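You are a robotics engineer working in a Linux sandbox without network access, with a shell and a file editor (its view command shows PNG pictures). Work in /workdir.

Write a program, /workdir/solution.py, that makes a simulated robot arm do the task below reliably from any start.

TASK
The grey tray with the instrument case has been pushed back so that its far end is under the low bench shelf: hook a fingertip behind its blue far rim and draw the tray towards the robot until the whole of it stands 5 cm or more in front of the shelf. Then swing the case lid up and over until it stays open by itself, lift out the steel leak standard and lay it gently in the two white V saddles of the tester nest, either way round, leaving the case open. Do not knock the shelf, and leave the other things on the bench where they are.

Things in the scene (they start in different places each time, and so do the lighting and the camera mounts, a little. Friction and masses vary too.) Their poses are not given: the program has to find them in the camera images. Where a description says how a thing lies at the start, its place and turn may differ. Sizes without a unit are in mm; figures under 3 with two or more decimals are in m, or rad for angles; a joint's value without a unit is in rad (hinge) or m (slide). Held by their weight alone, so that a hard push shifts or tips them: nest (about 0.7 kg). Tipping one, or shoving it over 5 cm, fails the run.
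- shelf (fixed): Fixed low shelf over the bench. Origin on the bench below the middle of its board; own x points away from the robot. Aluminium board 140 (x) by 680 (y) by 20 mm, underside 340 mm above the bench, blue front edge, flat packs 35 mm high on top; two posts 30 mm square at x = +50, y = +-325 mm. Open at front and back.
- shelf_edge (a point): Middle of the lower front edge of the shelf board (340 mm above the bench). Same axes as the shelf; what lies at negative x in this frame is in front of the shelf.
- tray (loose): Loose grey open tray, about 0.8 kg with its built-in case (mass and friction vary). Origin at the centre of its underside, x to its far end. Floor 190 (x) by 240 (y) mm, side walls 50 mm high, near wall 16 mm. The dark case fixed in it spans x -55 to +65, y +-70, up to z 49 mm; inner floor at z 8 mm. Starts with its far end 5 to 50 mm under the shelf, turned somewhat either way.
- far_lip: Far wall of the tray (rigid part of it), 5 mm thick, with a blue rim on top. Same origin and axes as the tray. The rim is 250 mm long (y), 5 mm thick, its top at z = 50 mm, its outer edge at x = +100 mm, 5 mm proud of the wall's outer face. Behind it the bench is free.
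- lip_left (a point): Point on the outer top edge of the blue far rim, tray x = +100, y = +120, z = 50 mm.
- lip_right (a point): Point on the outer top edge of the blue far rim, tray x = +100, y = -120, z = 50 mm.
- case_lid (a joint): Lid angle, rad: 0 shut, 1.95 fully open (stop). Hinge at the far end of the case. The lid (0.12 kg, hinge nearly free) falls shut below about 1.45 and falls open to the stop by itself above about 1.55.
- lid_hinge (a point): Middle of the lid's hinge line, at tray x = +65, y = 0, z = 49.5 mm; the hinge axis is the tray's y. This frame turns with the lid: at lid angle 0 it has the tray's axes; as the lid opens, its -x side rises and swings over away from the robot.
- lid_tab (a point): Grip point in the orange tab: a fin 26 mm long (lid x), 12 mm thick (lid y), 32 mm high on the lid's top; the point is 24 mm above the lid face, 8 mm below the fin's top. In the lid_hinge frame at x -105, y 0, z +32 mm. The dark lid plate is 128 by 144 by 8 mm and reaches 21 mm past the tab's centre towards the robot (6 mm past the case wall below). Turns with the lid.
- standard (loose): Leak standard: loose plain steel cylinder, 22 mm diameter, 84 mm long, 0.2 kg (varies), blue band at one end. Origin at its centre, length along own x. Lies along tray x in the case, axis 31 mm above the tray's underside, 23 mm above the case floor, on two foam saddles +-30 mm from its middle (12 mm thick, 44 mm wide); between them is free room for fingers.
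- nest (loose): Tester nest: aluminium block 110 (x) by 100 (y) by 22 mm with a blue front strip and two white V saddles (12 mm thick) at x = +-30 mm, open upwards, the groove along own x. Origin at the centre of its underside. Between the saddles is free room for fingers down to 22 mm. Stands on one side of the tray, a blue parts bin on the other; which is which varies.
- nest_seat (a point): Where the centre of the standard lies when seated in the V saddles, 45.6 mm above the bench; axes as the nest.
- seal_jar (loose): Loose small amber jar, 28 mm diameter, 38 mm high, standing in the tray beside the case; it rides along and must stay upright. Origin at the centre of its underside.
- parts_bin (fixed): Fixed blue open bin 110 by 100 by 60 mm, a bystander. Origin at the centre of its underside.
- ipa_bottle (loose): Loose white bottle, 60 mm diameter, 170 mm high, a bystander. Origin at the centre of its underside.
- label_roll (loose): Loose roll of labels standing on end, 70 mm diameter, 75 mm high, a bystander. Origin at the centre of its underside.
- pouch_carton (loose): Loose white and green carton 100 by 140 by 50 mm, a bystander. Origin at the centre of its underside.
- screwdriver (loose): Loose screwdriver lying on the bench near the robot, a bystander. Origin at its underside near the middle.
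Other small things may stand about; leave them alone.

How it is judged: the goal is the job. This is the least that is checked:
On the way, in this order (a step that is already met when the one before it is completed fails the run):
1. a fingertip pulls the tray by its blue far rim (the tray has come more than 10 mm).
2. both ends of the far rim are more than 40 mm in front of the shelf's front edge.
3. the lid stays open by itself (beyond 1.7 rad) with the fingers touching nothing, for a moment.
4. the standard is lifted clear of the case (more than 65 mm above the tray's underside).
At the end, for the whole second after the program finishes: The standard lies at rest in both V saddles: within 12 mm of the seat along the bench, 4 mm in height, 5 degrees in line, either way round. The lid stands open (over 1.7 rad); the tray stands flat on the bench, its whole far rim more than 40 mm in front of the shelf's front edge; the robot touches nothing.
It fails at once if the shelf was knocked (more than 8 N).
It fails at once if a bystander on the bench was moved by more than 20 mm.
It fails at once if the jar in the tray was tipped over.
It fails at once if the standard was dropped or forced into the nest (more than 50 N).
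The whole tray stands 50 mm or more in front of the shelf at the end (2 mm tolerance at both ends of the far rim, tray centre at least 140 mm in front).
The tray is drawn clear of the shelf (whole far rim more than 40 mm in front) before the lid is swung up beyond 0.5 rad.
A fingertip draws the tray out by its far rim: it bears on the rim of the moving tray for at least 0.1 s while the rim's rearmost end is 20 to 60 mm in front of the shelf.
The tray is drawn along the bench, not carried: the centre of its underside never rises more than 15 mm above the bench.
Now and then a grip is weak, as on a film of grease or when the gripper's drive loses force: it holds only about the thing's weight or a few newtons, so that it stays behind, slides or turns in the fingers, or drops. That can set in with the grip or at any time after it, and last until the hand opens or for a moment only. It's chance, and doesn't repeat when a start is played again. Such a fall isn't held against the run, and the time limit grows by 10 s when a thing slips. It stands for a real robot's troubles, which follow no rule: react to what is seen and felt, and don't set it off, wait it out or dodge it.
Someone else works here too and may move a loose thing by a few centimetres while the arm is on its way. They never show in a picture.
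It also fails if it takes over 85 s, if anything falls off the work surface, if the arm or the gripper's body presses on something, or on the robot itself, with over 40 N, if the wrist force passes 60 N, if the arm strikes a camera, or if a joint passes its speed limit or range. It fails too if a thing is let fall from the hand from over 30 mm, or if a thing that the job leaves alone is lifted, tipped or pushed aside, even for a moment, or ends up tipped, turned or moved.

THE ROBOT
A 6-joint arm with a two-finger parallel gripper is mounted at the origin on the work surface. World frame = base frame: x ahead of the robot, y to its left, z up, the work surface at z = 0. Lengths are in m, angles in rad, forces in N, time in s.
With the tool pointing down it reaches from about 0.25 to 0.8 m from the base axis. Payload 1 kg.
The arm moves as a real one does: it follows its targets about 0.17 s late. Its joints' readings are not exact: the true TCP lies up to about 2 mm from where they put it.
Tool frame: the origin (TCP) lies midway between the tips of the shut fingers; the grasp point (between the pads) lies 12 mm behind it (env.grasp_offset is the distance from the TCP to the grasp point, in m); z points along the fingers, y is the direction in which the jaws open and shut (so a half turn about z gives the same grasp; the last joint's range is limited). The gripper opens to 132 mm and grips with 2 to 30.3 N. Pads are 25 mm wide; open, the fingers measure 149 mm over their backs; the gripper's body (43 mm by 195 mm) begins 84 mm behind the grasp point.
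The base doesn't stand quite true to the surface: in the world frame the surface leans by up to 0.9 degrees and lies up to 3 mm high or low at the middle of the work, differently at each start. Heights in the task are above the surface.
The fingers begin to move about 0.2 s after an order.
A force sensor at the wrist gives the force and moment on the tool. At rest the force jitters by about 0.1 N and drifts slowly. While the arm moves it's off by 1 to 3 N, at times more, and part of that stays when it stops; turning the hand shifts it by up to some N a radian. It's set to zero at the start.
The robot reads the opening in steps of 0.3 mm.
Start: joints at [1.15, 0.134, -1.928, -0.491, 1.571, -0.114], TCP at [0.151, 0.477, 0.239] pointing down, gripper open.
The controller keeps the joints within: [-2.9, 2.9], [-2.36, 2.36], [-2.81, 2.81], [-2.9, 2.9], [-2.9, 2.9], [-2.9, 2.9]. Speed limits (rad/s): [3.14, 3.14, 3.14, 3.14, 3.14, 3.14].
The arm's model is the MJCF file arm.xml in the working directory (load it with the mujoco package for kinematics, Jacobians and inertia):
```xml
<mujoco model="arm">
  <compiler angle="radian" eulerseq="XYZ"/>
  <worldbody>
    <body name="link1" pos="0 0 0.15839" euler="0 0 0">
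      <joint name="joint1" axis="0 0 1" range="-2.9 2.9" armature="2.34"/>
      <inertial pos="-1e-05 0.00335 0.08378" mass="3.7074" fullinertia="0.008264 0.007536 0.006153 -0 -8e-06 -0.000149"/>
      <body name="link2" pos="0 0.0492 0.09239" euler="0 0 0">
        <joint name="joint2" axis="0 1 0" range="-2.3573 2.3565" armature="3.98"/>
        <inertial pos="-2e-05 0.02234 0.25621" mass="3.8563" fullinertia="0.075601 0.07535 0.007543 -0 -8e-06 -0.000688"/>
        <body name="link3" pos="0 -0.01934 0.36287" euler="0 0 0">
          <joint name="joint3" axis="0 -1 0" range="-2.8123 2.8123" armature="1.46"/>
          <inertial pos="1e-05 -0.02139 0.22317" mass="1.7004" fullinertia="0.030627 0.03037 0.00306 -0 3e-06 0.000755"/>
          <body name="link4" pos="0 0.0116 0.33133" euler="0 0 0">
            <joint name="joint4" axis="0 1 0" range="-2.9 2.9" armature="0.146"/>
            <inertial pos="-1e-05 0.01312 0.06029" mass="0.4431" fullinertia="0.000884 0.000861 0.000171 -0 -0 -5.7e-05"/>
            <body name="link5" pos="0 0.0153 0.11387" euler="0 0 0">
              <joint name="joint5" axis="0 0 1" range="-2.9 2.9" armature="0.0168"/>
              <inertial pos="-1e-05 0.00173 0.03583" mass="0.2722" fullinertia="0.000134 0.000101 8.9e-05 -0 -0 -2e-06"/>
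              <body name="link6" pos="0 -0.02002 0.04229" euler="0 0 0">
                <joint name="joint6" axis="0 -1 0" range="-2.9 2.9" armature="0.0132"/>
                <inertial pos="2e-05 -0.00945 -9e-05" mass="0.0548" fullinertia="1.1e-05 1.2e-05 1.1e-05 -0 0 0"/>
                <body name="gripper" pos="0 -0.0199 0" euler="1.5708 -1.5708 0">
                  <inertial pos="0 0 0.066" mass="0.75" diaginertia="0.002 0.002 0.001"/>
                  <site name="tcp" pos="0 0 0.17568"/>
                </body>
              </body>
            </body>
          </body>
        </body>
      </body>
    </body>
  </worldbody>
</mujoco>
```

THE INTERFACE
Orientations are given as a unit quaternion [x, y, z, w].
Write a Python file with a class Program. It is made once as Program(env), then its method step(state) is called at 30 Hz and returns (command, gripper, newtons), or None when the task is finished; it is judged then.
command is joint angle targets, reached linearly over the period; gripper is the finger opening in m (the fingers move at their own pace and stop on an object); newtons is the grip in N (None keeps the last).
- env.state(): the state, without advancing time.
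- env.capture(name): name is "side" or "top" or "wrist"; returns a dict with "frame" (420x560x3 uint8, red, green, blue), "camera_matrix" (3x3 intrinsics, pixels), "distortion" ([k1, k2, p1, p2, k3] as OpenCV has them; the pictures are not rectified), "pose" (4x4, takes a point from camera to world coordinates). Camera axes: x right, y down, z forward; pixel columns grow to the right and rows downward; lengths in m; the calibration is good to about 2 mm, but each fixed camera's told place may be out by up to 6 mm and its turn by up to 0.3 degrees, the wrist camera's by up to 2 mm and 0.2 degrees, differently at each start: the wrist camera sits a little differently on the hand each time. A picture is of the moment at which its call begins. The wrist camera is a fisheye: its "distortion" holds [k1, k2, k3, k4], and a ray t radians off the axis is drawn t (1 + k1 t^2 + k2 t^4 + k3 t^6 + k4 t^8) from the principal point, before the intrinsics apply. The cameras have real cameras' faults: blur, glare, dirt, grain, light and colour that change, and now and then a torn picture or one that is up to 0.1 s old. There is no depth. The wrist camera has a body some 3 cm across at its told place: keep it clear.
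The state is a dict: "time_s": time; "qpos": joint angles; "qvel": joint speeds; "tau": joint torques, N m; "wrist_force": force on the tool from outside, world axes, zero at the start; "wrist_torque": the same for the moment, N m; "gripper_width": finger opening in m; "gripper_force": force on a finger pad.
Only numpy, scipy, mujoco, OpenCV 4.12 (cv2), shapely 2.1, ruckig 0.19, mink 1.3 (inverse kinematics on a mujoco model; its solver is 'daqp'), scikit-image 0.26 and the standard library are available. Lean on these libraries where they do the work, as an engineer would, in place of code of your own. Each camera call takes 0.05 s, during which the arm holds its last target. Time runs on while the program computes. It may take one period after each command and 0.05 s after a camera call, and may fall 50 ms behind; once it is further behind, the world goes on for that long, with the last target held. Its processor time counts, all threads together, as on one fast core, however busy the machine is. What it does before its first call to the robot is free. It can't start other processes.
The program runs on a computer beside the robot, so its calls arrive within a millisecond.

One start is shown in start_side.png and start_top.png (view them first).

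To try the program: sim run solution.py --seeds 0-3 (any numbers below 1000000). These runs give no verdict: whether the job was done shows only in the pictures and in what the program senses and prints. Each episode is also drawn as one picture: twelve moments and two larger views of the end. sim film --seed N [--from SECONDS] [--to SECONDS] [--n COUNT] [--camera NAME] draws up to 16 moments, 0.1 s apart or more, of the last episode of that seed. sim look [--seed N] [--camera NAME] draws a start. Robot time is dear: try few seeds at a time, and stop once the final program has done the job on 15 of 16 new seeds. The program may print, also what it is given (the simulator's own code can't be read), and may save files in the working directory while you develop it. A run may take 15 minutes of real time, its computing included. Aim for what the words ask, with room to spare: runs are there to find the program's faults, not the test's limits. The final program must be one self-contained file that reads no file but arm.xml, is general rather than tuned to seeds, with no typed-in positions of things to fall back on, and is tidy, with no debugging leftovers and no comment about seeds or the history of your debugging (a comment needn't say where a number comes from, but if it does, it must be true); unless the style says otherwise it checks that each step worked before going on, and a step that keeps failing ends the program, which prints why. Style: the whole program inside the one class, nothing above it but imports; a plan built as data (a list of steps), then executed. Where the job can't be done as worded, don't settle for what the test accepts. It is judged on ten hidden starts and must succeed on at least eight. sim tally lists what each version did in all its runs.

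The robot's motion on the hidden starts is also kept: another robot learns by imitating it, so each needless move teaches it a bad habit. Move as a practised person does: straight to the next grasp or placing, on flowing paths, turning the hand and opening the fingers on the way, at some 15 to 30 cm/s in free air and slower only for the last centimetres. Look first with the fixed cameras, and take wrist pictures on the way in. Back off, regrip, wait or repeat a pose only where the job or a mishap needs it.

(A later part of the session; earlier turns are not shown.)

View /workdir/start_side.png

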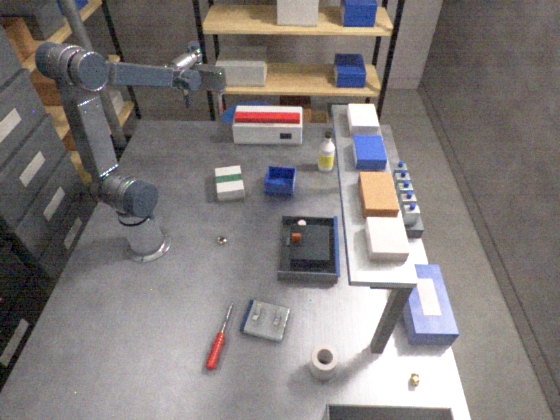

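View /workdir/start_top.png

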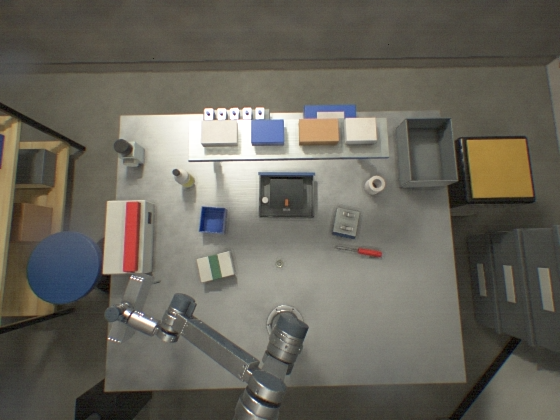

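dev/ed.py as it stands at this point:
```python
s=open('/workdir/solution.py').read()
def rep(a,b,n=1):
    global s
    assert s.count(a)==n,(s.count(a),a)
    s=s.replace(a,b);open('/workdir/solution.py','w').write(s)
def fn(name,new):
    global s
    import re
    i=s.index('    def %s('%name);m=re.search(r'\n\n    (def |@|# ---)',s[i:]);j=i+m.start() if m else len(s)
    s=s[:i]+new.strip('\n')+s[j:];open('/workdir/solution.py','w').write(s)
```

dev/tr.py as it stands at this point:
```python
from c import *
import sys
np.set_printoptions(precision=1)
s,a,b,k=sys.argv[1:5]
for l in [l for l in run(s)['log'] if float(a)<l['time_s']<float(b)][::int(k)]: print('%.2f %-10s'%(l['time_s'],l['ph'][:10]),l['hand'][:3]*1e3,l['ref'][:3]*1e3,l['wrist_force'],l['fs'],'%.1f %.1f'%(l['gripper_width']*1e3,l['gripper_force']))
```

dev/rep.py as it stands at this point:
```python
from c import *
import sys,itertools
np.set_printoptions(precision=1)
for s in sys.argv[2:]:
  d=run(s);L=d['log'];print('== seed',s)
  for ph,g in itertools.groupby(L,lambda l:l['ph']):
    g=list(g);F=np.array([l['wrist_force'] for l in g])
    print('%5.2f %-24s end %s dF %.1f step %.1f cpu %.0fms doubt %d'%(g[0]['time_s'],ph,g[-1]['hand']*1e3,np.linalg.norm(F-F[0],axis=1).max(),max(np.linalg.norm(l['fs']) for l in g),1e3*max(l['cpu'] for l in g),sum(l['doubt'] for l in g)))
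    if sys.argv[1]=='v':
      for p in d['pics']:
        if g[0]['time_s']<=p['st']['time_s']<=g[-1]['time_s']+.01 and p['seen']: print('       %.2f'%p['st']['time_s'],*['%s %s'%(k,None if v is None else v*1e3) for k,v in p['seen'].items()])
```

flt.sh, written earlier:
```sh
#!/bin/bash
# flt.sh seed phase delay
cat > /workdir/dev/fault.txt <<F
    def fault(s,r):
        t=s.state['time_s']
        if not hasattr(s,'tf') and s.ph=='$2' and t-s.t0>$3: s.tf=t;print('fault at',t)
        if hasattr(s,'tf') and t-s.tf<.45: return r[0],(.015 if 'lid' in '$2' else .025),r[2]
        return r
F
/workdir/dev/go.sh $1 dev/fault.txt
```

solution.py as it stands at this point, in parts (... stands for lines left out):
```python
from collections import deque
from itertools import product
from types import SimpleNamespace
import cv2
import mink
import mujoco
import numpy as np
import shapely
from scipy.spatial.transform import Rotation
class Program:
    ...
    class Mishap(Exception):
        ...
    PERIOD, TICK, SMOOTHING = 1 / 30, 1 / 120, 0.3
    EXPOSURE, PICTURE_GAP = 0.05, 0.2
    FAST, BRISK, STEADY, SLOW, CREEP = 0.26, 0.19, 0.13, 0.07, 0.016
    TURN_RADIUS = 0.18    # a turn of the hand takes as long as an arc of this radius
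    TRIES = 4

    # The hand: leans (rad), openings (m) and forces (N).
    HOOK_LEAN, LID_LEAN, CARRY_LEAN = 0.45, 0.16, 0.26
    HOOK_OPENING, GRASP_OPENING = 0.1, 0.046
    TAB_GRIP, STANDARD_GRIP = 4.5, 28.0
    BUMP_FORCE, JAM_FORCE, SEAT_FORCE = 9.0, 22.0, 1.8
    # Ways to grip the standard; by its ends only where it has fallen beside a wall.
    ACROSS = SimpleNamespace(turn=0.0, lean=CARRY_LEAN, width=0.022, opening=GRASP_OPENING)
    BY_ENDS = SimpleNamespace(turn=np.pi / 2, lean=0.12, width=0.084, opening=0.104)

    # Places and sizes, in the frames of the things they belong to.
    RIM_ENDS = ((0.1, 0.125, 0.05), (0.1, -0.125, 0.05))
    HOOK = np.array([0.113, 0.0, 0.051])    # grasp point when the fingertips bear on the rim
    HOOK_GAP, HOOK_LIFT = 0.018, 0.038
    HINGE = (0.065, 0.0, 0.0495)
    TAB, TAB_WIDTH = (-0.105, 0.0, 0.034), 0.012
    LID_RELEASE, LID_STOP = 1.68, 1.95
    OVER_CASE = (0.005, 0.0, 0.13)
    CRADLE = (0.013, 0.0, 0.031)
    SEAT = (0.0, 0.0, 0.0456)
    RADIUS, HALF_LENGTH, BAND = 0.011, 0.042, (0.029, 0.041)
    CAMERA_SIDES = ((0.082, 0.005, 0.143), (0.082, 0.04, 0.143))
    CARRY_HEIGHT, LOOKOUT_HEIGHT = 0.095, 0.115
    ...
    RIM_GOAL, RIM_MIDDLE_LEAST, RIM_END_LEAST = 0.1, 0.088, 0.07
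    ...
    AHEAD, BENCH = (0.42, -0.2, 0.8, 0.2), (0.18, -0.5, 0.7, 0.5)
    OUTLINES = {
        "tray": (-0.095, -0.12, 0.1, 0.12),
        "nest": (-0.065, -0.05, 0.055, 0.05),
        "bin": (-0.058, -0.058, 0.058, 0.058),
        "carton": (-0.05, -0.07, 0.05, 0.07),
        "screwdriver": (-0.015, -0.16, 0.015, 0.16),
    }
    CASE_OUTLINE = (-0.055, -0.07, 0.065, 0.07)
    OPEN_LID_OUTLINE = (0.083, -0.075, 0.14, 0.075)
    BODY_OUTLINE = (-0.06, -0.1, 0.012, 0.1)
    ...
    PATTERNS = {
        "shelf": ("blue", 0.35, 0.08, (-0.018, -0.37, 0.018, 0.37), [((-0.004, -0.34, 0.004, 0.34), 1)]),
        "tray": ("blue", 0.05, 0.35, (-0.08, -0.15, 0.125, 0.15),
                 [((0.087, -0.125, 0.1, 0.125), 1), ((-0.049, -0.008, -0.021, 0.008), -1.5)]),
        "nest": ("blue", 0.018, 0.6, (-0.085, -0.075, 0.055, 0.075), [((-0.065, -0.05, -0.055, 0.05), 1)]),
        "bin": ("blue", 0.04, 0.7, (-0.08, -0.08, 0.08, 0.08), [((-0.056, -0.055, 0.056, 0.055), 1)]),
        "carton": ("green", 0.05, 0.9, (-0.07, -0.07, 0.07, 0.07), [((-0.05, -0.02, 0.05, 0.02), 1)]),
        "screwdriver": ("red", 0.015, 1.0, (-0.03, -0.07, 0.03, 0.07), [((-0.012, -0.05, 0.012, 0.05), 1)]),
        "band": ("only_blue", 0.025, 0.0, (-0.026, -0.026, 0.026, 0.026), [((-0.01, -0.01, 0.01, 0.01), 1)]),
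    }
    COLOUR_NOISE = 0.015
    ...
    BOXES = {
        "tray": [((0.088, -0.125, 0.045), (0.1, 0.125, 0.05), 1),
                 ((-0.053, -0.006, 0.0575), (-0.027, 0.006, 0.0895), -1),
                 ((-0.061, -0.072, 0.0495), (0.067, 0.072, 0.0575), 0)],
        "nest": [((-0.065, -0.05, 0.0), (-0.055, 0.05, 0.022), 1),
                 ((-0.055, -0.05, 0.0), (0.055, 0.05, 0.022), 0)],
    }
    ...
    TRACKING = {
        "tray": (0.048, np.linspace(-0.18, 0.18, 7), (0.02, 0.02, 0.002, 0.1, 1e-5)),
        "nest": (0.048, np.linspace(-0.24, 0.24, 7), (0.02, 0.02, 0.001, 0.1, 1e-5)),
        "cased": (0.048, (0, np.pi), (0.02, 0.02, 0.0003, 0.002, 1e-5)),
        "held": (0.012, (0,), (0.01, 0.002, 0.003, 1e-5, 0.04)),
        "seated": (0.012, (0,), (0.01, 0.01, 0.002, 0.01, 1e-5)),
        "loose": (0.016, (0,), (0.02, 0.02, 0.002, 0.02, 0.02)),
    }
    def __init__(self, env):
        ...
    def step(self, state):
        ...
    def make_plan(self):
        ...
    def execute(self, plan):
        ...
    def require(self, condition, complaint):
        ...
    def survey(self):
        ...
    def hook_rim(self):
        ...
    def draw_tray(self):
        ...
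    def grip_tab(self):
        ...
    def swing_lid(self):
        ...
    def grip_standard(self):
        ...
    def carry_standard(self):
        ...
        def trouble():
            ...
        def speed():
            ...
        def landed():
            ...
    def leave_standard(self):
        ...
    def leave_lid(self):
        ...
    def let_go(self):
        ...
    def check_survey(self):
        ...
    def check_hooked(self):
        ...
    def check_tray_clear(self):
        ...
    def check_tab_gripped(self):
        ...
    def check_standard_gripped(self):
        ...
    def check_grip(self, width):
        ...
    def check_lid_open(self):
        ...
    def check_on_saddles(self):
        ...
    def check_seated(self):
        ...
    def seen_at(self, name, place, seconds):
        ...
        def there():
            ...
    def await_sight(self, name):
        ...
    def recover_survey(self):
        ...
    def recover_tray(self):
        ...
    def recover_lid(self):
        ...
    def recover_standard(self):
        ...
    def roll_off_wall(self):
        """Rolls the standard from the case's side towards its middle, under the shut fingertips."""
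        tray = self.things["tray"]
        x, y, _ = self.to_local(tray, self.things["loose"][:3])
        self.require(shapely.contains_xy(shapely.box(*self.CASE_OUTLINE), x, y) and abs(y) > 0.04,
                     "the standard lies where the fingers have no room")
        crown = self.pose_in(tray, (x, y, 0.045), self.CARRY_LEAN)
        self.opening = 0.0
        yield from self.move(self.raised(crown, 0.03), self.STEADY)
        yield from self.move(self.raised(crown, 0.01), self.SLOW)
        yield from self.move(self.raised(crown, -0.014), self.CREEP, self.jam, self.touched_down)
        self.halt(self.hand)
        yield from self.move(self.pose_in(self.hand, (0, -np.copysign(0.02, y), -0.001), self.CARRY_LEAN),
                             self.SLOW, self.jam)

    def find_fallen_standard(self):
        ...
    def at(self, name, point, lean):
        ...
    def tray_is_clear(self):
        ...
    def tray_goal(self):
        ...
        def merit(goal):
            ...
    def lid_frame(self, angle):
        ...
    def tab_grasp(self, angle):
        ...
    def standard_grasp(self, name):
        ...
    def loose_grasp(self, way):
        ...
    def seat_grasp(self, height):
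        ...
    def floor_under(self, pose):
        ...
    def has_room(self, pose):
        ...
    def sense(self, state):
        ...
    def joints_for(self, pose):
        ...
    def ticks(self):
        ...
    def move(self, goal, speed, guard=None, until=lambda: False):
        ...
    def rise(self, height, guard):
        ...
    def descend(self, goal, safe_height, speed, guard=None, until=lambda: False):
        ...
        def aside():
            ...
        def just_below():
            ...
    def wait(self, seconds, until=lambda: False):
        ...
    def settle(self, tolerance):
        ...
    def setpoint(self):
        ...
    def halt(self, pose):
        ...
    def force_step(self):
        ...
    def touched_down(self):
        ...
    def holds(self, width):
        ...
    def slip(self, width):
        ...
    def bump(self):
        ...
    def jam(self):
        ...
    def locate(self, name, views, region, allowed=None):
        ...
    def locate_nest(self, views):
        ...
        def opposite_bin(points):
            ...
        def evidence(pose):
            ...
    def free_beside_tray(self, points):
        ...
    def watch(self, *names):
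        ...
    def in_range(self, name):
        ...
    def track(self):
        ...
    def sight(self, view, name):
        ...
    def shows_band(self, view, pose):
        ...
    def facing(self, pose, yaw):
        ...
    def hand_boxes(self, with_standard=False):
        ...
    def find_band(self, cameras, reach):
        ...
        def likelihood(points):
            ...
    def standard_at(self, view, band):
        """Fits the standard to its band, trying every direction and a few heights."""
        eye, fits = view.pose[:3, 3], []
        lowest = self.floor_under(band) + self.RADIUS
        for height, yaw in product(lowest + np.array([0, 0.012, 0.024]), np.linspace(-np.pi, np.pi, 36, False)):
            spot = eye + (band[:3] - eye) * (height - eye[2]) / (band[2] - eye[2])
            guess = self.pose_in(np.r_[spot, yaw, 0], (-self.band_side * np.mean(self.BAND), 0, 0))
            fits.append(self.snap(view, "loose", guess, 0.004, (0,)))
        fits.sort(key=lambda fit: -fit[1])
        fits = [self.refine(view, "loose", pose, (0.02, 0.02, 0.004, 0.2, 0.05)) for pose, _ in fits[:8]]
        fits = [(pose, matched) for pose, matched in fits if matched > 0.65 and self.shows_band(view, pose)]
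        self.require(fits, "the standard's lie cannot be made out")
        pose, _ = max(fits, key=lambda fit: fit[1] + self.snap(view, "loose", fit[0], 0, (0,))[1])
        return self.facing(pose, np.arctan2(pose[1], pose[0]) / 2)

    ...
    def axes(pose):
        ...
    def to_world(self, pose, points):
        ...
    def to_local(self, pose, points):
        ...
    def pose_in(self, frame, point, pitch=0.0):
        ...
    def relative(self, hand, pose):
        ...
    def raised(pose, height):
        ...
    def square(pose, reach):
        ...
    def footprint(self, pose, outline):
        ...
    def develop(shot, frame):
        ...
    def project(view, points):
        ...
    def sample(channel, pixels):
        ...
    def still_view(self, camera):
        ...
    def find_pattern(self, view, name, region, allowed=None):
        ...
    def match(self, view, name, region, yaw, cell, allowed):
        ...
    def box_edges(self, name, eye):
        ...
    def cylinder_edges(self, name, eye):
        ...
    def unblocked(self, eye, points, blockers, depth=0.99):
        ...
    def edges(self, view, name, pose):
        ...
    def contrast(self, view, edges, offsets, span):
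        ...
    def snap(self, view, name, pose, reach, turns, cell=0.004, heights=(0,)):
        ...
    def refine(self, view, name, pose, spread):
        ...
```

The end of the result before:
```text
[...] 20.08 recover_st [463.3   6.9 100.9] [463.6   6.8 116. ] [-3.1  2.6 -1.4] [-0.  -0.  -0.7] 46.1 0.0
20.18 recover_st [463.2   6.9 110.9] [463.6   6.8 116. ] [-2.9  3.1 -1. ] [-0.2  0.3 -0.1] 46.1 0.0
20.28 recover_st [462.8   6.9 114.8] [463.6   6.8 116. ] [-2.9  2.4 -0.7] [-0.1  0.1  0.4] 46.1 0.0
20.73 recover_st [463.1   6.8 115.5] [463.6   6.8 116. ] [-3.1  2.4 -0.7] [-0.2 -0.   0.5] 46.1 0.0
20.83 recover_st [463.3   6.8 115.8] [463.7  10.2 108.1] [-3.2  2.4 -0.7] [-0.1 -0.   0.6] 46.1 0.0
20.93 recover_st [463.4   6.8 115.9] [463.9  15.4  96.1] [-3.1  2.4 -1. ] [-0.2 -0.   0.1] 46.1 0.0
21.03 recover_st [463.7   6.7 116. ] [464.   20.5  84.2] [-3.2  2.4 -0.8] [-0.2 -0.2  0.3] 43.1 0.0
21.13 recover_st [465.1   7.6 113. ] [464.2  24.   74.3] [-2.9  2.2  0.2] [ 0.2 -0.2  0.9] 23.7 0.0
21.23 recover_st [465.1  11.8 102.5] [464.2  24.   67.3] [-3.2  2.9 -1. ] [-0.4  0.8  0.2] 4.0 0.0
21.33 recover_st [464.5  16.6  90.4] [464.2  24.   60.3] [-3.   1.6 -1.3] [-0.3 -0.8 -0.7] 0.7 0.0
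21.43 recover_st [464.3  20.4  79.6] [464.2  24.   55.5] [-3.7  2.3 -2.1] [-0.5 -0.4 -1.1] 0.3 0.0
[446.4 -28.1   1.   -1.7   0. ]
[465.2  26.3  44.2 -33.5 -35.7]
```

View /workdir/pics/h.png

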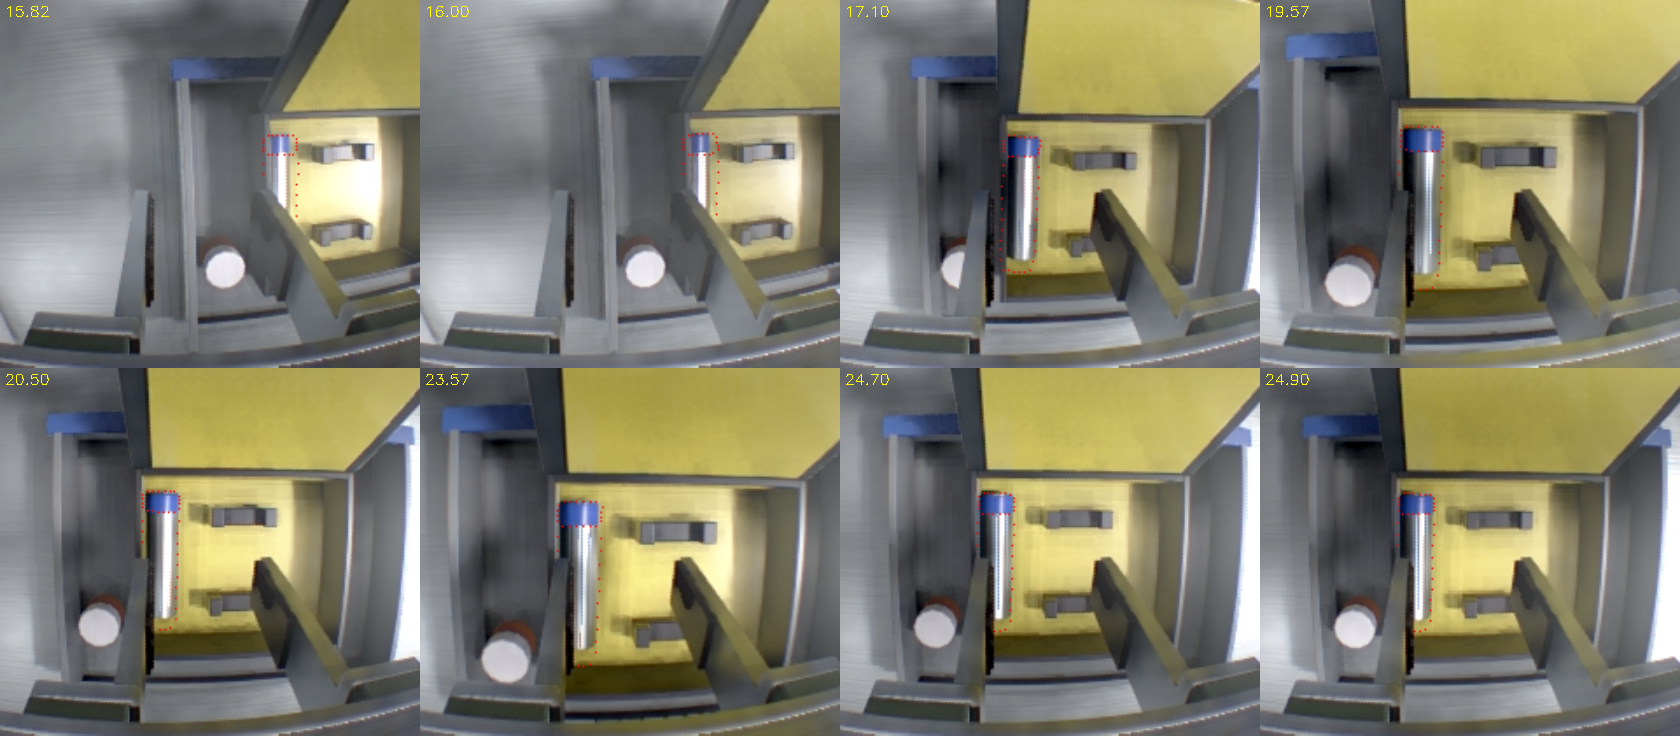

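```bash
cd /workdir/dev; python - <<'E'
from ed import *
rep("lowest + np.array([0, 0.012, 0.024])","(lowest, lowest + 0.01)")
rep("(0.02, 0.02, 0.004, 0.2, 0.05)","(0.02, 0.02, 0.002, 0.2, 0.05)")
rep('''        crown = self.pose_in(tray, (x, y, 0.045), self.CARRY_LEAN)
''','''        inward = -np.sign(y)
        crown = self.pose_in(tray, (x, y + 0.002 * inward, 0.045), self.CARRY_LEAN)
''')
rep('''        yield from self.move(self.raised(crown, -0.014), self.CREEP, self.jam, self.touched_down)
        self.halt(self.hand)
        yield from self.move(self.pose_in(self.hand, (0, -np.copysign(0.02, y), -0.001), self.CARRY_LEAN),
                             self.SLOW, self.jam)
''','''        yield from self.move(self.raised(crown, -0.014), self.CREEP, self.jam,
                             lambda: self.hand[2] < crown[2] + 0.004 and self.touched_down())
        self.halt(self.hand)
        yield from self.move(self.pose_in(self.hand, (0, 0.03 * inward, 0), self.CARRY_LEAN), self.SLOW, self.jam)
        yield from self.settle(0.008)
''')
E
./flt.sh 16 carry_standard 0.5; python tr.py 16 18.2 20 3
```

```text
seed 16: ran (29.88 s, 0.28 s of it while the program computed)
  peaks (forces smoothed over 0.04 s; joint_speed as a share of its limit): {'wrist_N': 7.73, 'joint_speed': 0.26}; upsets: ['nest was moved 20 mm at 2.0 s']
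  printed:
    fault at 14.1167
    Could not carry the standard: the grip slipped. Trying again.
    Could not carry the standard: the standard lay too near a wall for the fingers. Trying again.
    Could not carry the standard: the standard lay too near a wall for the fingers. Trying again.
    Giving up: cannot carry the standard: the standard lay too near a wall for the fingers.
seed 16 drawn, picture: /workdir/pics/film_82_16.png
1 run
18.22 recover_st [463.9  25.9  60.2] [465.2  27.7  51.4] [-2.4  1.8 -1.5] [ 0.5 -0.9 -0.5] 0.3 0.0
18.32 recover_st [463.2  26.7  55.5] [465.2  27.7  49.8] [-2.7  2.3 -0.7] [ 0.3 -0.3 -0.4] 0.3 0.0
18.42 recover_st [464.2  26.7  53.8] [465.2  27.7  48.2] [-4.   0.4  1.4] [-1.  -1.6  1.8] 0.3 1.0
18.52 recover_st [465.   26.8  52.6] [465.2  27.7  46.6] [-4.1  0.1  2. ] [-1.7 -2.2  2.8] 0.3 1.3
18.62 recover_st [465.5  26.9  51.2] [465.2  27.7  45. ] [-2.9 -0.8  3.1] [-0.2 -2.6  3.5] 0.3 1.5
18.72 recover_st [465.6  27.1  49.5] [465.6  24.7  49.5] [-3.4 -0.8  2.6] [ 0.  -2.4  3.3] 0.3 1.6
18.82 recover_st [465.5  27.2  47.9] [465.6  17.7  49.5] [-2.8 -0.8  2.2] [ 0.5 -2.4  2.4] 0.3 1.6
18.92 recover_st [465.5  27.2  47.9] [465.6  10.7  49.5] [-2.6 -0.9  1.6] [ 0.7 -1.2  0.2] 0.3 1.6
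19.02 recover_st [465.3  27.3  47.7] [465.6   3.7  49.5] [-3.2  2.7 -1.4] [ 0.1  1.9 -2.1] 0.3 0.0
19.12 recover_st [465.7  22.6  48. ] [465.6  -2.9  49.5] [-3.5  2.7 -0.5] [-0.4  3.3 -3. ] 0.3 0.0
19.22 recover_st [466.4  15.   48.9] [465.6  -2.9  49.5] [-3.   1.2 -1.1] [ 0.3  2.1 -3.3] 0.3 0.0
19.32 recover_st [466.8   7.1  49.6] [465.6  -2.9  49.5] [-2.8  2.4 -0.3] [ 0.1  3.1 -2.2] 0.3 0.0
19.42 recover_st [466.4   0.9  49.6] [465.6  -2.9  49.5] [-2.6  2.6 -1. ] [ 0.5  3.2 -2.6] 0.3 0.0
19.52 recover_st [466.   -2.2  49.5] [465.6  -2.9  49.5] [-3.   2.4 -0.9] [-0.   1.2 -0.5] 0.3 0.0
19.62 recover_st [465.8  -2.8  49.5] [465.6  -2.9  58.1] [-3.1  2.4 -0.7] [0. 0. 0.] 8.7 0.0
19.72 recover_st [465.7  -2.8  49.5] [465.6  -2.9  71.1] [-3.   2.3 -0.7] [0. 0. 0.] 30.7 0.0
19.82 recover_st [465.4  -2.7  50.3] [465.6  -2.9  77. ] [-2.7  2.7 -1.7] [0. 0. 0.] 44.1 0.0
19.92 recover_st [465.   -2.7  55.5] [465.6  -2.9  77. ] [-2.8  2.2 -1.3] [0. 0. 0.] 45.8 0.0
```

```bash
cd /workdir/dev; python - <<'E'
from ed import *
rep('''        yield from self.move(self.raised(crown, -0.014), self.CREEP, self.jam,
                             lambda: self.hand[2] < crown[2] + 0.004 and self.touched_down())
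''','''        yield from self.move(self.raised(crown, -0.014), self.CREEP, self.jam,
                             lambda: self.force_step()[2] > self.ROLL_FORCE)
''')
rep("BUMP_FORCE, JAM_FORCE, SEAT_FORCE = 9.0, 22.0, 1.8","SEAT_FORCE, ROLL_FORCE, BUMP_FORCE, JAM_FORCE = 1.8, 5.0, 9.0, 22.0")
rep("y + 0.002 * inward","y + 0.003 * inward")
E
./flt.sh 16 carry_standard 0.5; python tr.py 16 18.4 20.3 3
```

```text
seed 16: ran (30.6 s, 0.27 s of it while the program computed)
  peaks (forces smoothed over 0.04 s; joint_speed as a share of its limit): {'wrist_N': 13.13, 'joint_speed': 0.26}; upsets: ['nest was moved 20 mm at 2.0 s']
  printed:
    fault at 14.1333
    Could not carry the standard: the grip slipped. Trying again.
    Could not carry the standard: the standard lay too near a wall for the fingers. Trying again.
    Could not carry the standard: the standard lay too near a wall for the fingers. Trying again.
    Giving up: cannot carry the standard: the standard lay too near a wall for the fingers.
seed 16 drawn, picture: /workdir/pics/film_83_16.png
1 run
18.43 recover_st [464.4  25.8  53.8] [465.3  26.3  48.3] [-2.9  2.7 -0.2] [-0.   0.2  0.2] 0.3 0.0
18.53 recover_st [465.   26.1  52.4] [465.3  26.3  46.7] [-3.1  2.5 -0.7] [-0.3  0.3 -0.1] 0.3 0.0
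18.63 recover_st [465.2  26.3  50.7] [465.3  26.3  45.1] [-2.6  2.5 -0.3] [0.2 0.1 0.3] 0.3 0.0
18.73 recover_st [465.2  26.3  49. ] [465.3  26.3  43.5] [-3.3  2.2 -0.8] [-0.3 -0.  -0. ] 0.3 0.0
18.83 recover_st [465.3  26.4  47.3] [465.3  26.3  41.9] [-3.4  2.3 -0.9] [-0.6 -0.1 -0.3] 0.3 0.0
18.93 recover_st [465.3  26.4  45.7] [465.3  26.3  40.3] [-3.4  2.   0.2] [-0.7 -0.2  0.3] 0.3 0.3
19.03 recover_st [465.6  26.3  44.5] [465.3  26.3  38.7] [-4.4  2.1  2.7] [-1.3 -0.1  2.6] 0.3 1.9
19.13 recover_st [466.2  26.2  43.8] [465.9  21.6  43.9] [-7.2  2.6 10.5] [-4.1  0.2  9.8] 0.3 5.5
19.23 recover_st [466.7  26.2  43.7] [465.9  14.6  43.9] [-7.2  2.3 11.1] [-4.1  0.2 11.5] 0.3 5.9
19.33 recover_st [466.7  26.2  43.6] [465.9   7.6  43.9] [-7.5  2.3 11. ] [-4.   0.3 11.3] 0.3 5.9
19.43 recover_st [466.8  24.9  43.7] [465.9   0.6  43.9] [-6.9  3.6 11.7] [-3.6  1.3 11.2] 0.3 6.0
19.53 recover_st [467.1  19.8  43.7] [465.9  -3.8  43.9] [-6.8  3.1 11.6] [-1.9  1.1  7.2] 0.3 6.3
19.63 recover_st [467.3  13.2  43.6] [465.9  -3.8  43.9] [-5.9  3.2  8.1] [ 0.8  0.6 -2. ] 0.3 4.7
19.73 recover_st [467.3   6.3  43.4] [465.9  -3.8  43.9] [-3.4  1.7  5.5] [ 3.9 -0.4 -5.4] 0.3 3.3
19.83 recover_st [467.1   1.1  43.1] [465.9  -3.8  43.9] [-3.1  2.   3.1] [ 4.4 -0.5 -7.6] 0.3 2.4
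19.93 recover_st [466.9  -1.1  42.9] [465.9  -3.8  43.9] [-2.5  1.2  3.1] [ 4.6 -1.4 -7.8] 0.3 2.0
20.03 recover_st [466.9  -2.2  43.2] [465.9  -3.8  48.2] [-3.1  1.4  2.8] [0. 0. 0.] 3.3 2.1
20.13 recover_st [467.3  -2.8  44. ] [465.9  -3.8  61.2] [-3.5  1.9  3.9] [0. 0. 0.] 22.7 2.3
20.23 recover_st [467.   -3.   44.4] [465.9  -3.8  74.2] [-1.9  2.5  0.3] [0. 0. 0.] 42.1 0.7
```

```bash
cd /workdir/dev; python - <<'E'
from ed import *
rep('''(0, 0.03 * inward, 0), self.CARRY_LEAN), self.SLOW, self.jam)
        yield from self.settle(0.008)
''','''(0, 0.02 * inward, 0), self.CARRY_LEAN), self.SLOW, self.jam)
        yield from self.settle(0.003)
        yield from self.rise(self.CRADLE[2] + 0.045, self.jam)
''')
E
./flt.sh 16 carry_standard 0.5; python rep.py v 16 | sed -n '/recover_st/,$p' | grep -v held | cut -c1-120
```

```bash
cd /workdir; wc solution.py; awk 'length>120{print FILENAME": "FNR": "length}' solution.py; sed -n 1,470p solution.py
```

```text
seed 16: ran (28.17 s, 0.28 s of it while the program computed)
  peaks (forces smoothed over 0.04 s; joint_speed as a share of its limit): {'wrist_N': 7.12, 'joint_speed': 0.26}; upsets: ['nest was moved 20 mm at 2.0 s']
  printed:
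    Could not carry the standard: the grip slipped. Trying again.
    fault at 16.5
    Could not carry the standard: the grip slipped. Trying again.
    Done: the standard lies in the nest.
seed 16 drawn, picture: /workdir/pics/film_84_16.png
1 run
14.05 recover_standard         end [458.6 -32.1  73.1  -1.5 261.3] dF 3.3 step 0.0 cpu 1ms doubt 0
14.42 grip_standard            end [456.6 -33.3  41.3  -2.1 258.5] dF 1.8 step 1.6 cpu 14ms doubt 0
       14.42 cased [457.  -33.   32.   -1.8   0. ]
       14.67 cased [457.1 -33.   32.   -1.7   0. ]
       14.92 cased [457.1 -33.2  32.   -1.8   0. ]
       15.17 cased [457.1 -33.2  31.9  -1.8   0. ]
       15.42 cased [456.8 -32.8  32.   -1.8   0. ]
15.53 check_standard_gripped   end [457.2 -33.2  32.3  -2.1 260.6] dF 7.0 step 3.1 cpu 1ms doubt 0
15.97 carry_standard           end [467.6  47.7  95.4 -42.2 263.8] dF 3.7 step 4.0 cpu 11ms doubt 0
17.25 recover_standard         end [466.1 -42.2 116.1  -1.5 260.1] dF 2.7 step 1.8 cpu 19ms doubt 0
       18.27 seated None
20.23 grip_standard            end [ 459.8  -30.1   39.2 -133.3  258.9] dF 1.9 step 1.6 cpu 61ms doubt 0
       20.30 loose [ 460.9  -30.3   30.9 -154.9  -31.6]
       20.55 loose [ 460.3  -30.4   31.2 -147.6  -34.9]
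       20.80 loose [ 460.2  -31.1   30.9 -129.6  -38.7]
       21.05 loose [ 460.2  -30.7   30.9 -134.9  -38.1]
       21.30 loose [ 460.   -31.5   30.8 -110.1  -43.6]
       21.55 loose [ 459.8  -31.4   31.3 -108.3  -45. ]
21.67 check_standard_gripped   end [ 460.4  -30.2   31.3 -127.4  260.6] dF 6.3 step 3.3 cpu 1ms doubt 0
22.10 carry_standard           end [ 518.8  309.1   44.  -143.5  260.9] dF 3.7 step 3.8 cpu 34ms doubt 0
25.78 leave_standard           end [ 520.2  310.1   94.1 -143.9  265.7] dF 2.2 step 4.0 cpu 2ms doubt 0
26.75 check_seated             end [ 519.9  309.9   98.6 -143.8  265.1] dF 0.9 step 1.3 cpu 9ms doubt 0
       26.82 seated [ 520.1  308.9   42.8 -149.9   -0. ]
```

```text
 1024  5771 54020 solution.py
solution.py: 344: 126
solution.py: 460: 121
solution.py: 883: 122
from collections import deque
from itertools import product
from types import SimpleNamespace

import cv2
import mink
import mujoco
import numpy as np
import shapely
from scipy.spatial.transform import Rotation


class Program:
    """Draws the tray out, opens the case and lays the leak standard in the nest.

    A pose is [x, y, z, yaw, pitch]; positive pitch raises the own x axis. The hand's pose is
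    that of its grasp point, and its pitch leans the fingertips away from the robot.
    Actions, checks and recoveries are generators that yield once per control period.
    """

    class Mishap(Exception):
        """A step did not go as planned."""

    # Times (s), speeds (m/s) and attempts per step.
    PERIOD, TICK, SMOOTHING = 1 / 30, 1 / 120, 0.3
    EXPOSURE, PICTURE_GAP = 0.05, 0.2
    FAST, BRISK, STEADY, SLOW, CREEP = 0.26, 0.19, 0.13, 0.07, 0.016
    TURN_RADIUS = 0.18    # a turn of the hand takes as long as an arc of this radius
    TRIES = 4

    # The hand: leans (rad), openings (m) and forces (N).
    HOOK_LEAN, LID_LEAN, CARRY_LEAN = 0.45, 0.16, 0.26
    HOOK_OPENING, GRASP_OPENING = 0.1, 0.046
    TAB_GRIP, STANDARD_GRIP = 4.5, 28.0
    SEAT_FORCE, ROLL_FORCE, BUMP_FORCE, JAM_FORCE = 1.8, 5.0, 9.0, 22.0
    # Ways to grip the standard; by its ends only where it has fallen beside a wall.
    ACROSS = SimpleNamespace(turn=0.0, lean=CARRY_LEAN, width=0.022, opening=GRASP_OPENING)
    BY_ENDS = SimpleNamespace(turn=np.pi / 2, lean=0.12, width=0.084, opening=0.104)

    # Places and sizes, in the frames of the things they belong to.
    RIM_ENDS = ((0.1, 0.125, 0.05), (0.1, -0.125, 0.05))
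    HOOK = np.array([0.113, 0.0, 0.051])    # grasp point when the fingertips bear on the rim
    HOOK_GAP, HOOK_LIFT = 0.018, 0.038
    HINGE = (0.065, 0.0, 0.0495)
    TAB, TAB_WIDTH = (-0.105, 0.0, 0.034), 0.012
    LID_RELEASE, LID_STOP = 1.68, 1.95
    OVER_CASE = (0.005, 0.0, 0.13)
    CRADLE = (0.013, 0.0, 0.031)
    SEAT = (0.0, 0.0, 0.0456)
    RADIUS, HALF_LENGTH, BAND = 0.011, 0.042, (0.029, 0.041)
    CAMERA_SIDES = ((0.082, 0.005, 0.143), (0.082, 0.04, 0.143))
    CARRY_HEIGHT, LOOKOUT_HEIGHT = 0.095, 0.115
    # The rim's distance in front of the shelf: leaves the wrist camera room over the open lid.
    RIM_GOAL, RIM_MIDDLE_LEAST, RIM_END_LEAST = 0.1, 0.088, 0.07

    # Regions searched within the arm's reach, and outlines from above, as (x0, y0, x1, y1).
    AHEAD, BENCH = (0.42, -0.2, 0.8, 0.2), (0.18, -0.5, 0.7, 0.5)
    OUTLINES = {
        "tray": (-0.095, -0.12, 0.1, 0.12),
        "nest": (-0.065, -0.05, 0.055, 0.05),
        "bin": (-0.058, -0.058, 0.058, 0.058),
        "carton": (-0.05, -0.07, 0.05, 0.07),
        "screwdriver": (-0.015, -0.16, 0.015, 0.16),
    }
    CASE_OUTLINE = (-0.055, -0.07, 0.065, 0.07)
    OPEN_LID_OUTLINE = (0.083, -0.075, 0.14, 0.075)
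    BODY_OUTLINE = (-0.06, -0.1, 0.012, 0.1)
    # Colour patterns from above: channel, height, greatest turn, window, (patch, value) pairs.
    PATTERNS = {
        "shelf": ("blue", 0.35, 0.08, (-0.018, -0.37, 0.018, 0.37), [((-0.004, -0.34, 0.004, 0.34), 1)]),
        "tray": ("blue", 0.05, 0.35, (-0.08, -0.15, 0.125, 0.15),
                 [((0.087, -0.125, 0.1, 0.125), 1), ((-0.049, -0.008, -0.021, 0.008), -1.5)]),
        "nest": ("blue", 0.018, 0.6, (-0.085, -0.075, 0.055, 0.075), [((-0.065, -0.05, -0.055, 0.05), 1)]),
        "bin": ("blue", 0.04, 0.7, (-0.08, -0.08, 0.08, 0.08), [((-0.056, -0.055, 0.056, 0.055), 1)]),
        "carton": ("green", 0.05, 0.9, (-0.07, -0.07, 0.07, 0.07), [((-0.05, -0.02, 0.05, 0.02), 1)]),
        "screwdriver": ("red", 0.015, 1.0, (-0.03, -0.07, 0.03, 0.07), [((-0.012, -0.05, 0.012, 0.05), 1)]),
        "band": ("only_blue", 0.025, 0.0, (-0.026, -0.026, 0.026, 0.026), [((-0.01, -0.01, 0.01, 0.01), 1)]),
    }
    COLOUR_NOISE = 0.015
    # Boxes whose edges are tracked: two corners and a tint (1 blue, -1 orange, 0 grey).
    BOXES = {
        "tray": [((0.088, -0.125, 0.045), (0.1, 0.125, 0.05), 1),
                 ((-0.053, -0.006, 0.0575), (-0.027, 0.006, 0.0895), -1),
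                 ((-0.061, -0.072, 0.0495), (0.067, 0.072, 0.0575), 0)],
        "nest": [((-0.065, -0.05, 0.0), (-0.055, 0.05, 0.022), 1),
                 ((-0.055, -0.05, 0.0), (0.055, 0.05, 0.022), 0)],
    }
    # Per tracked thing: reach and turns of the search, and how freely the fit moves each coordinate.
    # The standard is "cased" on its foam, "held" in the fingers, "seated" in the nest, or "loose".
    TRACKING = {
        "tray": (0.048, np.linspace(-0.18, 0.18, 7), (0.02, 0.02, 0.002, 0.1, 1e-5)),
        "nest": (0.048, np.linspace(-0.24, 0.24, 7), (0.02, 0.02, 0.001, 0.1, 1e-5)),
        "cased": (0.048, (0, np.pi), (0.02, 0.02, 0.0003, 0.002, 1e-5)),
        "held": (0.012, (0,), (0.01, 0.002, 0.003, 1e-5, 0.04)),
        "seated": (0.012, (0,), (0.01, 0.01, 0.002, 0.01, 1e-5)),
        "loose": (0.016, (0,), (0.02, 0.02, 0.002, 0.02, 0.02)),
    }

    def __init__(self, env):
        cv2.setNumThreads(1)
        self.env = env
        model = mujoco.MjModel.from_xml_path("arm.xml")
        self.commanded = mink.Configuration(model)
        self.measured = mink.Configuration(model)
        self.tcp_task = mink.FrameTask("tcp", "site", position_cost=1.0, orientation_cost=0.3)
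        self.limits = [mink.ConfigurationLimit(model)]
        self.window = np.hanning(round(self.SMOOTHING / self.TICK) + 2)[1:-1]
        self.trail = deque(maxlen=len(self.window))
        self.forces = deque(maxlen=24)
        self.state = self.hand = None
        self.clock = self.picture_time = self.opening = 0.0
        self.grip = self.TAB_GRIP
        self.things = {}
        self.sightings = {}
        self.picture_due = self.in_doubt = False
        self.band_side, self.way = 1, self.ACROSS
        self.execution = self.execute(self.make_plan())

    def step(self, state):
        self.sense(state)
        if self.picture_due:
            self.track()
        gap = self.PICTURE_GAP / 2 if self.in_doubt else self.PICTURE_GAP
        self.picture_due = any(map(self.in_range, self.sightings)) and state["time_s"] - self.picture_time >= gap
        try:
            next(self.execution)
        except StopIteration:
            return None
        return self.joints_for(self.setpoint()), self.opening, self.grip

    # ------------------------------------------------------------------ the plan

    def make_plan(self):
        """Steps as (name, action, check, recovery); a recovery names the step to go on with,
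        or None if it finds the job done."""
        return [
            ("survey the bench", self.survey, self.check_survey, self.recover_survey),
            ("hook the rim", self.hook_rim, self.check_hooked, self.recover_tray),
            ("draw the tray", self.draw_tray, self.check_tray_clear, self.recover_tray),
            ("grip the tab", self.grip_tab, self.check_tab_gripped, self.recover_lid),
            ("swing the lid", self.swing_lid, self.check_lid_open, self.recover_lid),
            ("grip the standard", self.grip_standard, self.check_standard_gripped, self.recover_standard),
            ("carry the standard", self.carry_standard, self.check_on_saddles, self.recover_standard),
            ("let the standard go", self.leave_standard, self.check_seated, self.recover_standard),
        ]

    def execute(self, plan):
        self.commanded.update(self.state["qpos"])
        self.opening = self.state["gripper_width"]
        self.halt(self.hand)
        names = [name for name, *_ in plan] + [None]
        failures = dict.fromkeys(names, 0)
        index, recovering = 0, False
        while index < len(plan):
            name, action, check, recovery = plan[index]
            try:
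                if recovering:
                    index, recovering = names.index((yield from recovery())), False
                else:
                    yield from action()
                    yield from check()
                    index += 1
            except self.Mishap as mishap:
                failures[name] += 1
                if failures[name] == self.TRIES:
                    print(f"Giving up: cannot {name}: {mishap}.")
                    return
                print(f"Could not {name}: {mishap}. Trying again.")
                recovering = True
        print("Done: the standard lies in the nest.")

    def require(self, condition, complaint):
        if not condition:
            raise self.Mishap(complaint)

    # ------------------------------------------------------------------ actions

    def survey(self):
        """Finds the things by their colour patterns in the fixed cameras."""
        top, side = self.still_view("top"), self.still_view("side")
        self.require(self.locate("shelf", (top, side), self.AHEAD), "the shelf is not seen")
        edge = self.things["shelf"][0]
        self.require(self.locate("tray", (top, side), (edge - 0.15, -0.25, edge, 0.25)), "the tray is not seen")
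        for name in ("bin", "carton", "screwdriver"):
            self.locate(name, (top, side), self.BENCH, self.free_beside_tray)
        self.locate_nest((top, side))
        yield
        self.clock = self.state["time_s"]

    def hook_rim(self):
        """Reaches in over the case, wrist leaning back from the shelf, and dips behind the rim."""
        self.opening = self.HOOK_OPENING
        self.watch("tray")
        behind = self.HOOK + [self.HOOK_GAP, 0, 0]
        if self.to_local(self.things["tray"], self.hand[:3])[0] < -0.02:
            yield from self.move(self.at("tray", (-0.02, 0, 0.14), self.HOOK_LEAN), self.FAST)
        yield from self.move(self.at("tray", behind + [0, 0, self.HOOK_LIFT], self.HOOK_LEAN), self.BRISK)
        yield from self.descend(self.at("tray", behind, self.HOOK_LEAN), self.HOOK_LIFT, self.SLOW)

    def draw_tray(self):
        self.watch()
        goal = self.tray_goal()
        yield from self.move(self.at("tray", self.HOOK - [0.004, 0, 0], self.HOOK_LEAN), self.SLOW, self.jam)
        self.things["tray"] = goal
        yield from self.move(self.at("tray", self.HOOK, self.HOOK_LEAN), self.STEADY, self.jam)
        yield from self.settle(0.008)
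        yield from self.move(self.at("tray", self.HOOK + [0.004, 0, 0.015], self.HOOK_LEAN), self.STEADY, self.jam)
        yield from self.move(self.at("tray", self.HOOK + [0, 0, self.HOOK_LIFT], self.HOOK_LEAN), self.STEADY, self.jam)
        self.watch("tray")
        self.opening = self.GRASP_OPENING
        yield from self.move(self.at("tray", (0.06, 0, 0.103), 0.8 * self.HOOK_LEAN), self.BRISK, self.jam)

    def grip_tab(self):
        self.opening = self.GRASP_OPENING
        yield from self.move(lambda: self.raised(self.tab_grasp(0), 0.034), self.BRISK)
        yield from self.descend(lambda: self.tab_grasp(0), 0.034, self.SLOW)
        yield from self.settle(0.008)
        self.require(self.tray_is_clear(), "the tray is back near the shelf")
        self.watch()
        self.opening, self.grip = 0.0, self.TAB_GRIP

    def swing_lid(self):
        """Leads the tab round the hinge; it pivots between the lightly closed pads."""
        for angle in np.linspace(0, self.LID_RELEASE, 25):
            yield from self.move(self.tab_grasp(angle), self.STEADY, lambda: self.slip(self.TAB_WIDTH) or self.jam())
        yield from self.settle(0.01)
        yield from self.leave_lid()

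    def grip_standard(self):
        name = "loose" if "loose" in self.things else "cased"
        self.things.setdefault(name, self.pose_in(self.things["tray"], self.CRADLE))
        self.watch(name)
        self.opening = self.way.opening
        hover = 0.045 if name == "cased" else 0.07
        yield from self.move(lambda: self.raised(self.standard_grasp(name), hover), self.STEADY)
        yield from self.await_sight(name)
        yield from self.descend(lambda: self.standard_grasp(name), hover, self.SLOW)
        yield from self.settle(0.008)
        self.things["held"] = self.relative(self.trail[-1], self.things.pop(name))
        self.things["held"][1] = 0.0    # the closing jaws centre it
        self.watch()
        self.opening, self.grip = 0.0, self.STANDARD_GRIP

    def carry_standard(self):
        """Lifts the standard, takes it over the nest and lowers it until the saddles are felt."""
        def trouble():
            return self.slip(self.way.width) or self.jam()

        def speed():
            return self.SLOW if self.trail[-1][2] > self.seat_grasp(0.012)[2] else self.CREEP

        def landed():
            return self.hand[2] < self.seat_grasp(0.02)[2] and self.touched_down()

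        yield from self.rise(self.CARRY_HEIGHT, trouble)
        self.watch(*(("nest", "held") if self.way is self.ACROSS else ("nest",)))
        yield from self.move(lambda: self.seat_grasp(0.042), self.BRISK, trouble)
        yield from self.await_sight("nest")
        yield from self.descend(lambda: self.seat_grasp(-0.018), 0.06, speed, trouble, landed)

    def leave_standard(self):
        self.watch()
        yield from self.let_go()
        yield from self.move(self.raised(self.trail[-1], 0.055), self.STEADY, self.jam)
        yield from self.settle(0.004)

    def leave_lid(self):
        """Lets go of the tab, rises past the lid's edge and comes to hover over the case."""
        yield from self.let_go()
        self.watch()
        x = self.to_local(self.things["tray"], self.trail[-1][:3])[0]
        if x > self.HINGE[0] - 0.02:
            yield from self.move(self.at("tray", (x - 0.004, 0, 0.205), self.CARRY_LEAN), self.STEADY, self.jam)
            yield from self.move(self.at("tray", (0.04, 0, 0.198), self.CARRY_LEAN), self.BRISK)
        else:
            yield from self.rise(0.11, self.jam)
        self.watch("open lid")
        yield from self.move(self.at("tray", self.OVER_CASE, self.CARRY_LEAN), self.BRISK, self.jam)

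    def let_go(self):
        width = self.state["gripper_width"]
        if self.opening == 0:
            self.opening = max(self.GRASP_OPENING, width + 0.02)
            yield from self.wait(1.0, lambda: self.state["gripper_width"] > width + 0.002)
            self.forces.clear()

    # ------------------------------------------------------------------ checks

    def check_survey(self):
        self.require("nest" in self.things, "the nest is not seen")
        yield from ()

    def check_hooked(self):
        yield from self.await_sight("tray")
        yield from self.settle(0.014)
        x, y, z = self.to_local(self.things["tray"], self.hand[:3]) - self.HOOK
        self.require(x > 0 and abs(y) < 0.025 and z < 0.016, "the fingertips are not behind the rim")

    def check_tray_clear(self):
        yield from self.await_sight("tray")
        self.require(self.tray_is_clear(), "the tray is still too near the shelf")

    def check_tab_gripped(self):
        yield from self.check_grip(self.TAB_WIDTH)

    def check_standard_gripped(self):
        yield from self.check_grip(self.way.width)

    def check_grip(self, width):
        yield from self.wait(1.0, lambda: self.state["gripper_width"] < width + 0.002)
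        yield from self.wait(0.1)
        self.require(self.holds(width), f"the fingers closed to {1000 * self.state['gripper_width']:.0f} mm")

    def check_lid_open(self):
        yield from self.wait(0.6, lambda: self.sightings["open lid"])
        self.require(self.sightings["open lid"], "the lid did not stay open")

    def check_on_saddles(self):
        yield from self.wait(0.3, self.touched_down)
        self.halt(self.hand)
        error = self.hand - self.seat_grasp(0)
        self.require(self.holds(self.way.width), "the grip slipped")
        self.require(error[2] < 0.015 and np.hypot(*error[:2]) < 0.008, "the standard is not down in the saddles")

    def check_seated(self):
        seated = yield from self.seen_at("seated", self.pose_in(self.things["nest"], self.SEAT), 1.2)
        self.require(seated, "the standard is not seen in the saddles")

    def seen_at(self, name, place, seconds):
        """Whether the wrist camera shows the standard lying at a given place."""
        def there():
            return any(np.abs(self.to_local(place, pose[:3])).max() < 0.01 for pose in self.sightings[name])

        self.things[name] = place
        self.watch(name)
        self.picture_time = 0.0
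        yield from self.wait(seconds, there)
        seen = there()
        self.watch()
        return seen

    def await_sight(self, name):
        yield from self.wait(1.2, lambda: self.sightings[name])
        self.require(self.sightings[name], f"the wrist camera does not show the {name if name in self.BOXES else 'standard'}")

    # ------------------------------------------------------------------ recoveries

    def recover_survey(self):
        self.things.clear()
        yield from self.wait(0.2)
        return "survey the bench"

    def recover_tray(self):
        """Lifts the fingertips over the rim, draws back to see the whole tray and finds it anew."""
        self.watch()
        yield from self.rise(self.HOOK[2] + self.HOOK_LIFT, self.jam)
        lookout = np.r_[max(self.hand[0] - 0.13, self.things["shelf"][0] - 0.22), self.hand[1], 0.14, self.hand[3:]]
        yield from self.move(lookout, self.BRISK, self.jam)
        yield from self.settle(0.002)
        pose, score = self.find_pattern(self.still_view("wrist"), "tray", self.square(lookout, 0.14))
        self.require(score > 0.45, "the tray is lost from sight")
        self.things["tray"] = self.raised(pose, self.things["tray"][2])
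        self.watch("tray")
        yield from self.await_sight("tray")
        return "grip the tab" if self.tray_is_clear() else "hook the rim"

    def recover_lid(self):
        yield from self.leave_lid()
        self.watch("open lid", "tray")
        yield from self.wait(1.2, lambda: any(self.sightings.values()))
        if self.sightings["open lid"]:
            return "grip the standard"
        if not self.sightings["tray"]:
            return (yield from self.recover_tray())
        return "grip the tab" if self.tray_is_clear() else "hook the rim"

    def recover_standard(self):
        """Goes on with a standard that is still held; otherwise finds where it has come to rest."""
        if self.opening == 0 and self.holds(self.way.width):
            if not self.sightings.get("nest"):
                self.locate_nest([self.still_view(camera) for camera in ("wrist", "top", "side")])
            return "carry the standard"
        self.watch()
        self.things.pop("loose", None)
        yield from self.let_go()
        cradle = self.pose_in(self.things["tray"], self.CRADLE)
        if np.hypot(*(cradle - self.hand)[:2]) < 0.1:
            yield from self.rise(self.CRADLE[2] + 0.045, self.jam)
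            yield from self.settle(0.012)
            if (yield from self.seen_at("cased", cradle, 0.3)):
                self.way = self.ACROSS
                return "grip the standard"
        yield from self.rise(self.LOOKOUT_HEIGHT, self.jam)
        yield from self.settle(0.002)
        if (yield from self.seen_at("seated", self.pose_in(self.things["nest"], self.SEAT), 0.1)):
            return None
        yield from self.find_fallen_standard()
        across, by_ends = (self.loose_grasp(way)[1] for way in (self.ACROSS, self.BY_ENDS))
        if max(across, by_ends) < -0.004:
            yield from self.roll_off_wall()
            raise self.Mishap("the standard lay too near a wall for the fingers")
        self.way = self.ACROSS if across > min(by_ends, 0.004) else self.BY_ENDS
        return "grip the standard"

    def roll_off_wall(self):
        """Rolls the standard from the case's side towards its middle, under the shut fingertips."""
        tray = self.things["tray"]
        x, y, _ = self.to_local(tray, self.things["loose"][:3])
        self.require(shapely.contains_xy(shapely.box(*self.CASE_OUTLINE), x, y) and abs(y) > 0.04,
                     "the standard lies where the fingers have no room")
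        inward = -np.sign(y)
        crown = self.pose_in(tray, (x, y + 0.003 * inward, 0.045), self.CARRY_LEAN)
        self.opening = 0.0
        yield from self.move(self.raised(crown, 0.03), self.STEADY)
        yield from self.move(self.raised(crown, 0.01), self.SLOW)
        yield from self.move(self.raised(crown, -0.014), self.CREEP, self.jam,
                             lambda: self.force_step()[2] > self.ROLL_FORCE)
        self.halt(self.hand)
        yield from self.move(self.pose_in(self.hand, (0, 0.02 * inward, 0), self.CARRY_LEAN), self.SLOW, self.jam)
        yield from self.settle(0.003)
        yield from self.rise(self.CRADLE[2] + 0.045, self.jam)

    def find_fallen_standard(self):
        """Goes to look down on the blue band, waits for it to stop rolling and fits the standard."""
        band, view = self.find_band(("wrist", "top", "side"), 0.4)
        if np.hypot(*(band - self.hand)[:2]) > 0.06:
            lookout = np.r_[band[0] - 0.03, band[1], self.trail[-1][2], self.things["tray"][3], self.CARRY_LEAN]
            self.require(self.has_room(lookout), "the standard lies where the hand has no room")
            yield from self.move(lookout, self.BRISK)
            yield from self.settle(0.002)
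        for _ in range(12):
            earlier, (band, view) = band, self.find_band(("wrist",), 0.16)
            yield from self.wait(0.1)
            if np.hypot(*(band - earlier)[:2]) < 0.004:
                break
        self.things["loose"] = self.standard_at(view, band)

    # ------------------------------------------------------------------ where the hand goes

    def at(self, name, point, lean):
        """A goal for the hand that follows the latest estimate of a thing."""
        return lambda: self.pose_in(self.things[name], point, lean)

    def tray_is_clear(self):
        ends = self.to_world(self.things["tray"], self.RIM_ENDS)
        in_front = -self.to_local(self.things["shelf"], ends)[:, 0]
        return in_front.mean() > self.RIM_MIDDLE_LEAST and in_front.min() > self.RIM_END_LEAST

    def tray_goal(self):
        """Square to the shelf and towards the robot, swerving only as far as the neighbours ask."""
        tray, shelf = self.things["tray"], self.things["shelf"]
        others = shapely.union_all([self.footprint(self.things[name], outline)
                                    for name, outline in self.OUTLINES.items()
                                    if name != "tray" and name in self.things])
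        along = self.to_local(shelf, tray[:3])[1]
        direct = self.pose_in(shelf, (-self.RIM_GOAL - self.RIM_ENDS[0][0], along, tray[2]))
        direct[1] *= direct[0] / tray[0]

        def merit(goal):
            swept = shapely.union_all([self.footprint(pose, self.OUTLINES["tray"]) for pose in (tray, goal)]).convex_hull
            room = min(swept.distance(others), 0.03) - swept.intersection(others).area ** 0.5
            return room - 0.15 * abs(goal[1] - direct[1])

        goals = [direct + [0, swerve, 0, 0, 0] for swerve in np.linspace(-0.04, 0.04, 9)]
        return max(goals, key=merit)

    def lid_frame(self, angle):
        return self.pose_in(self.things["tray"], self.HINGE, -angle)

    def tab_grasp(self, angle):
```

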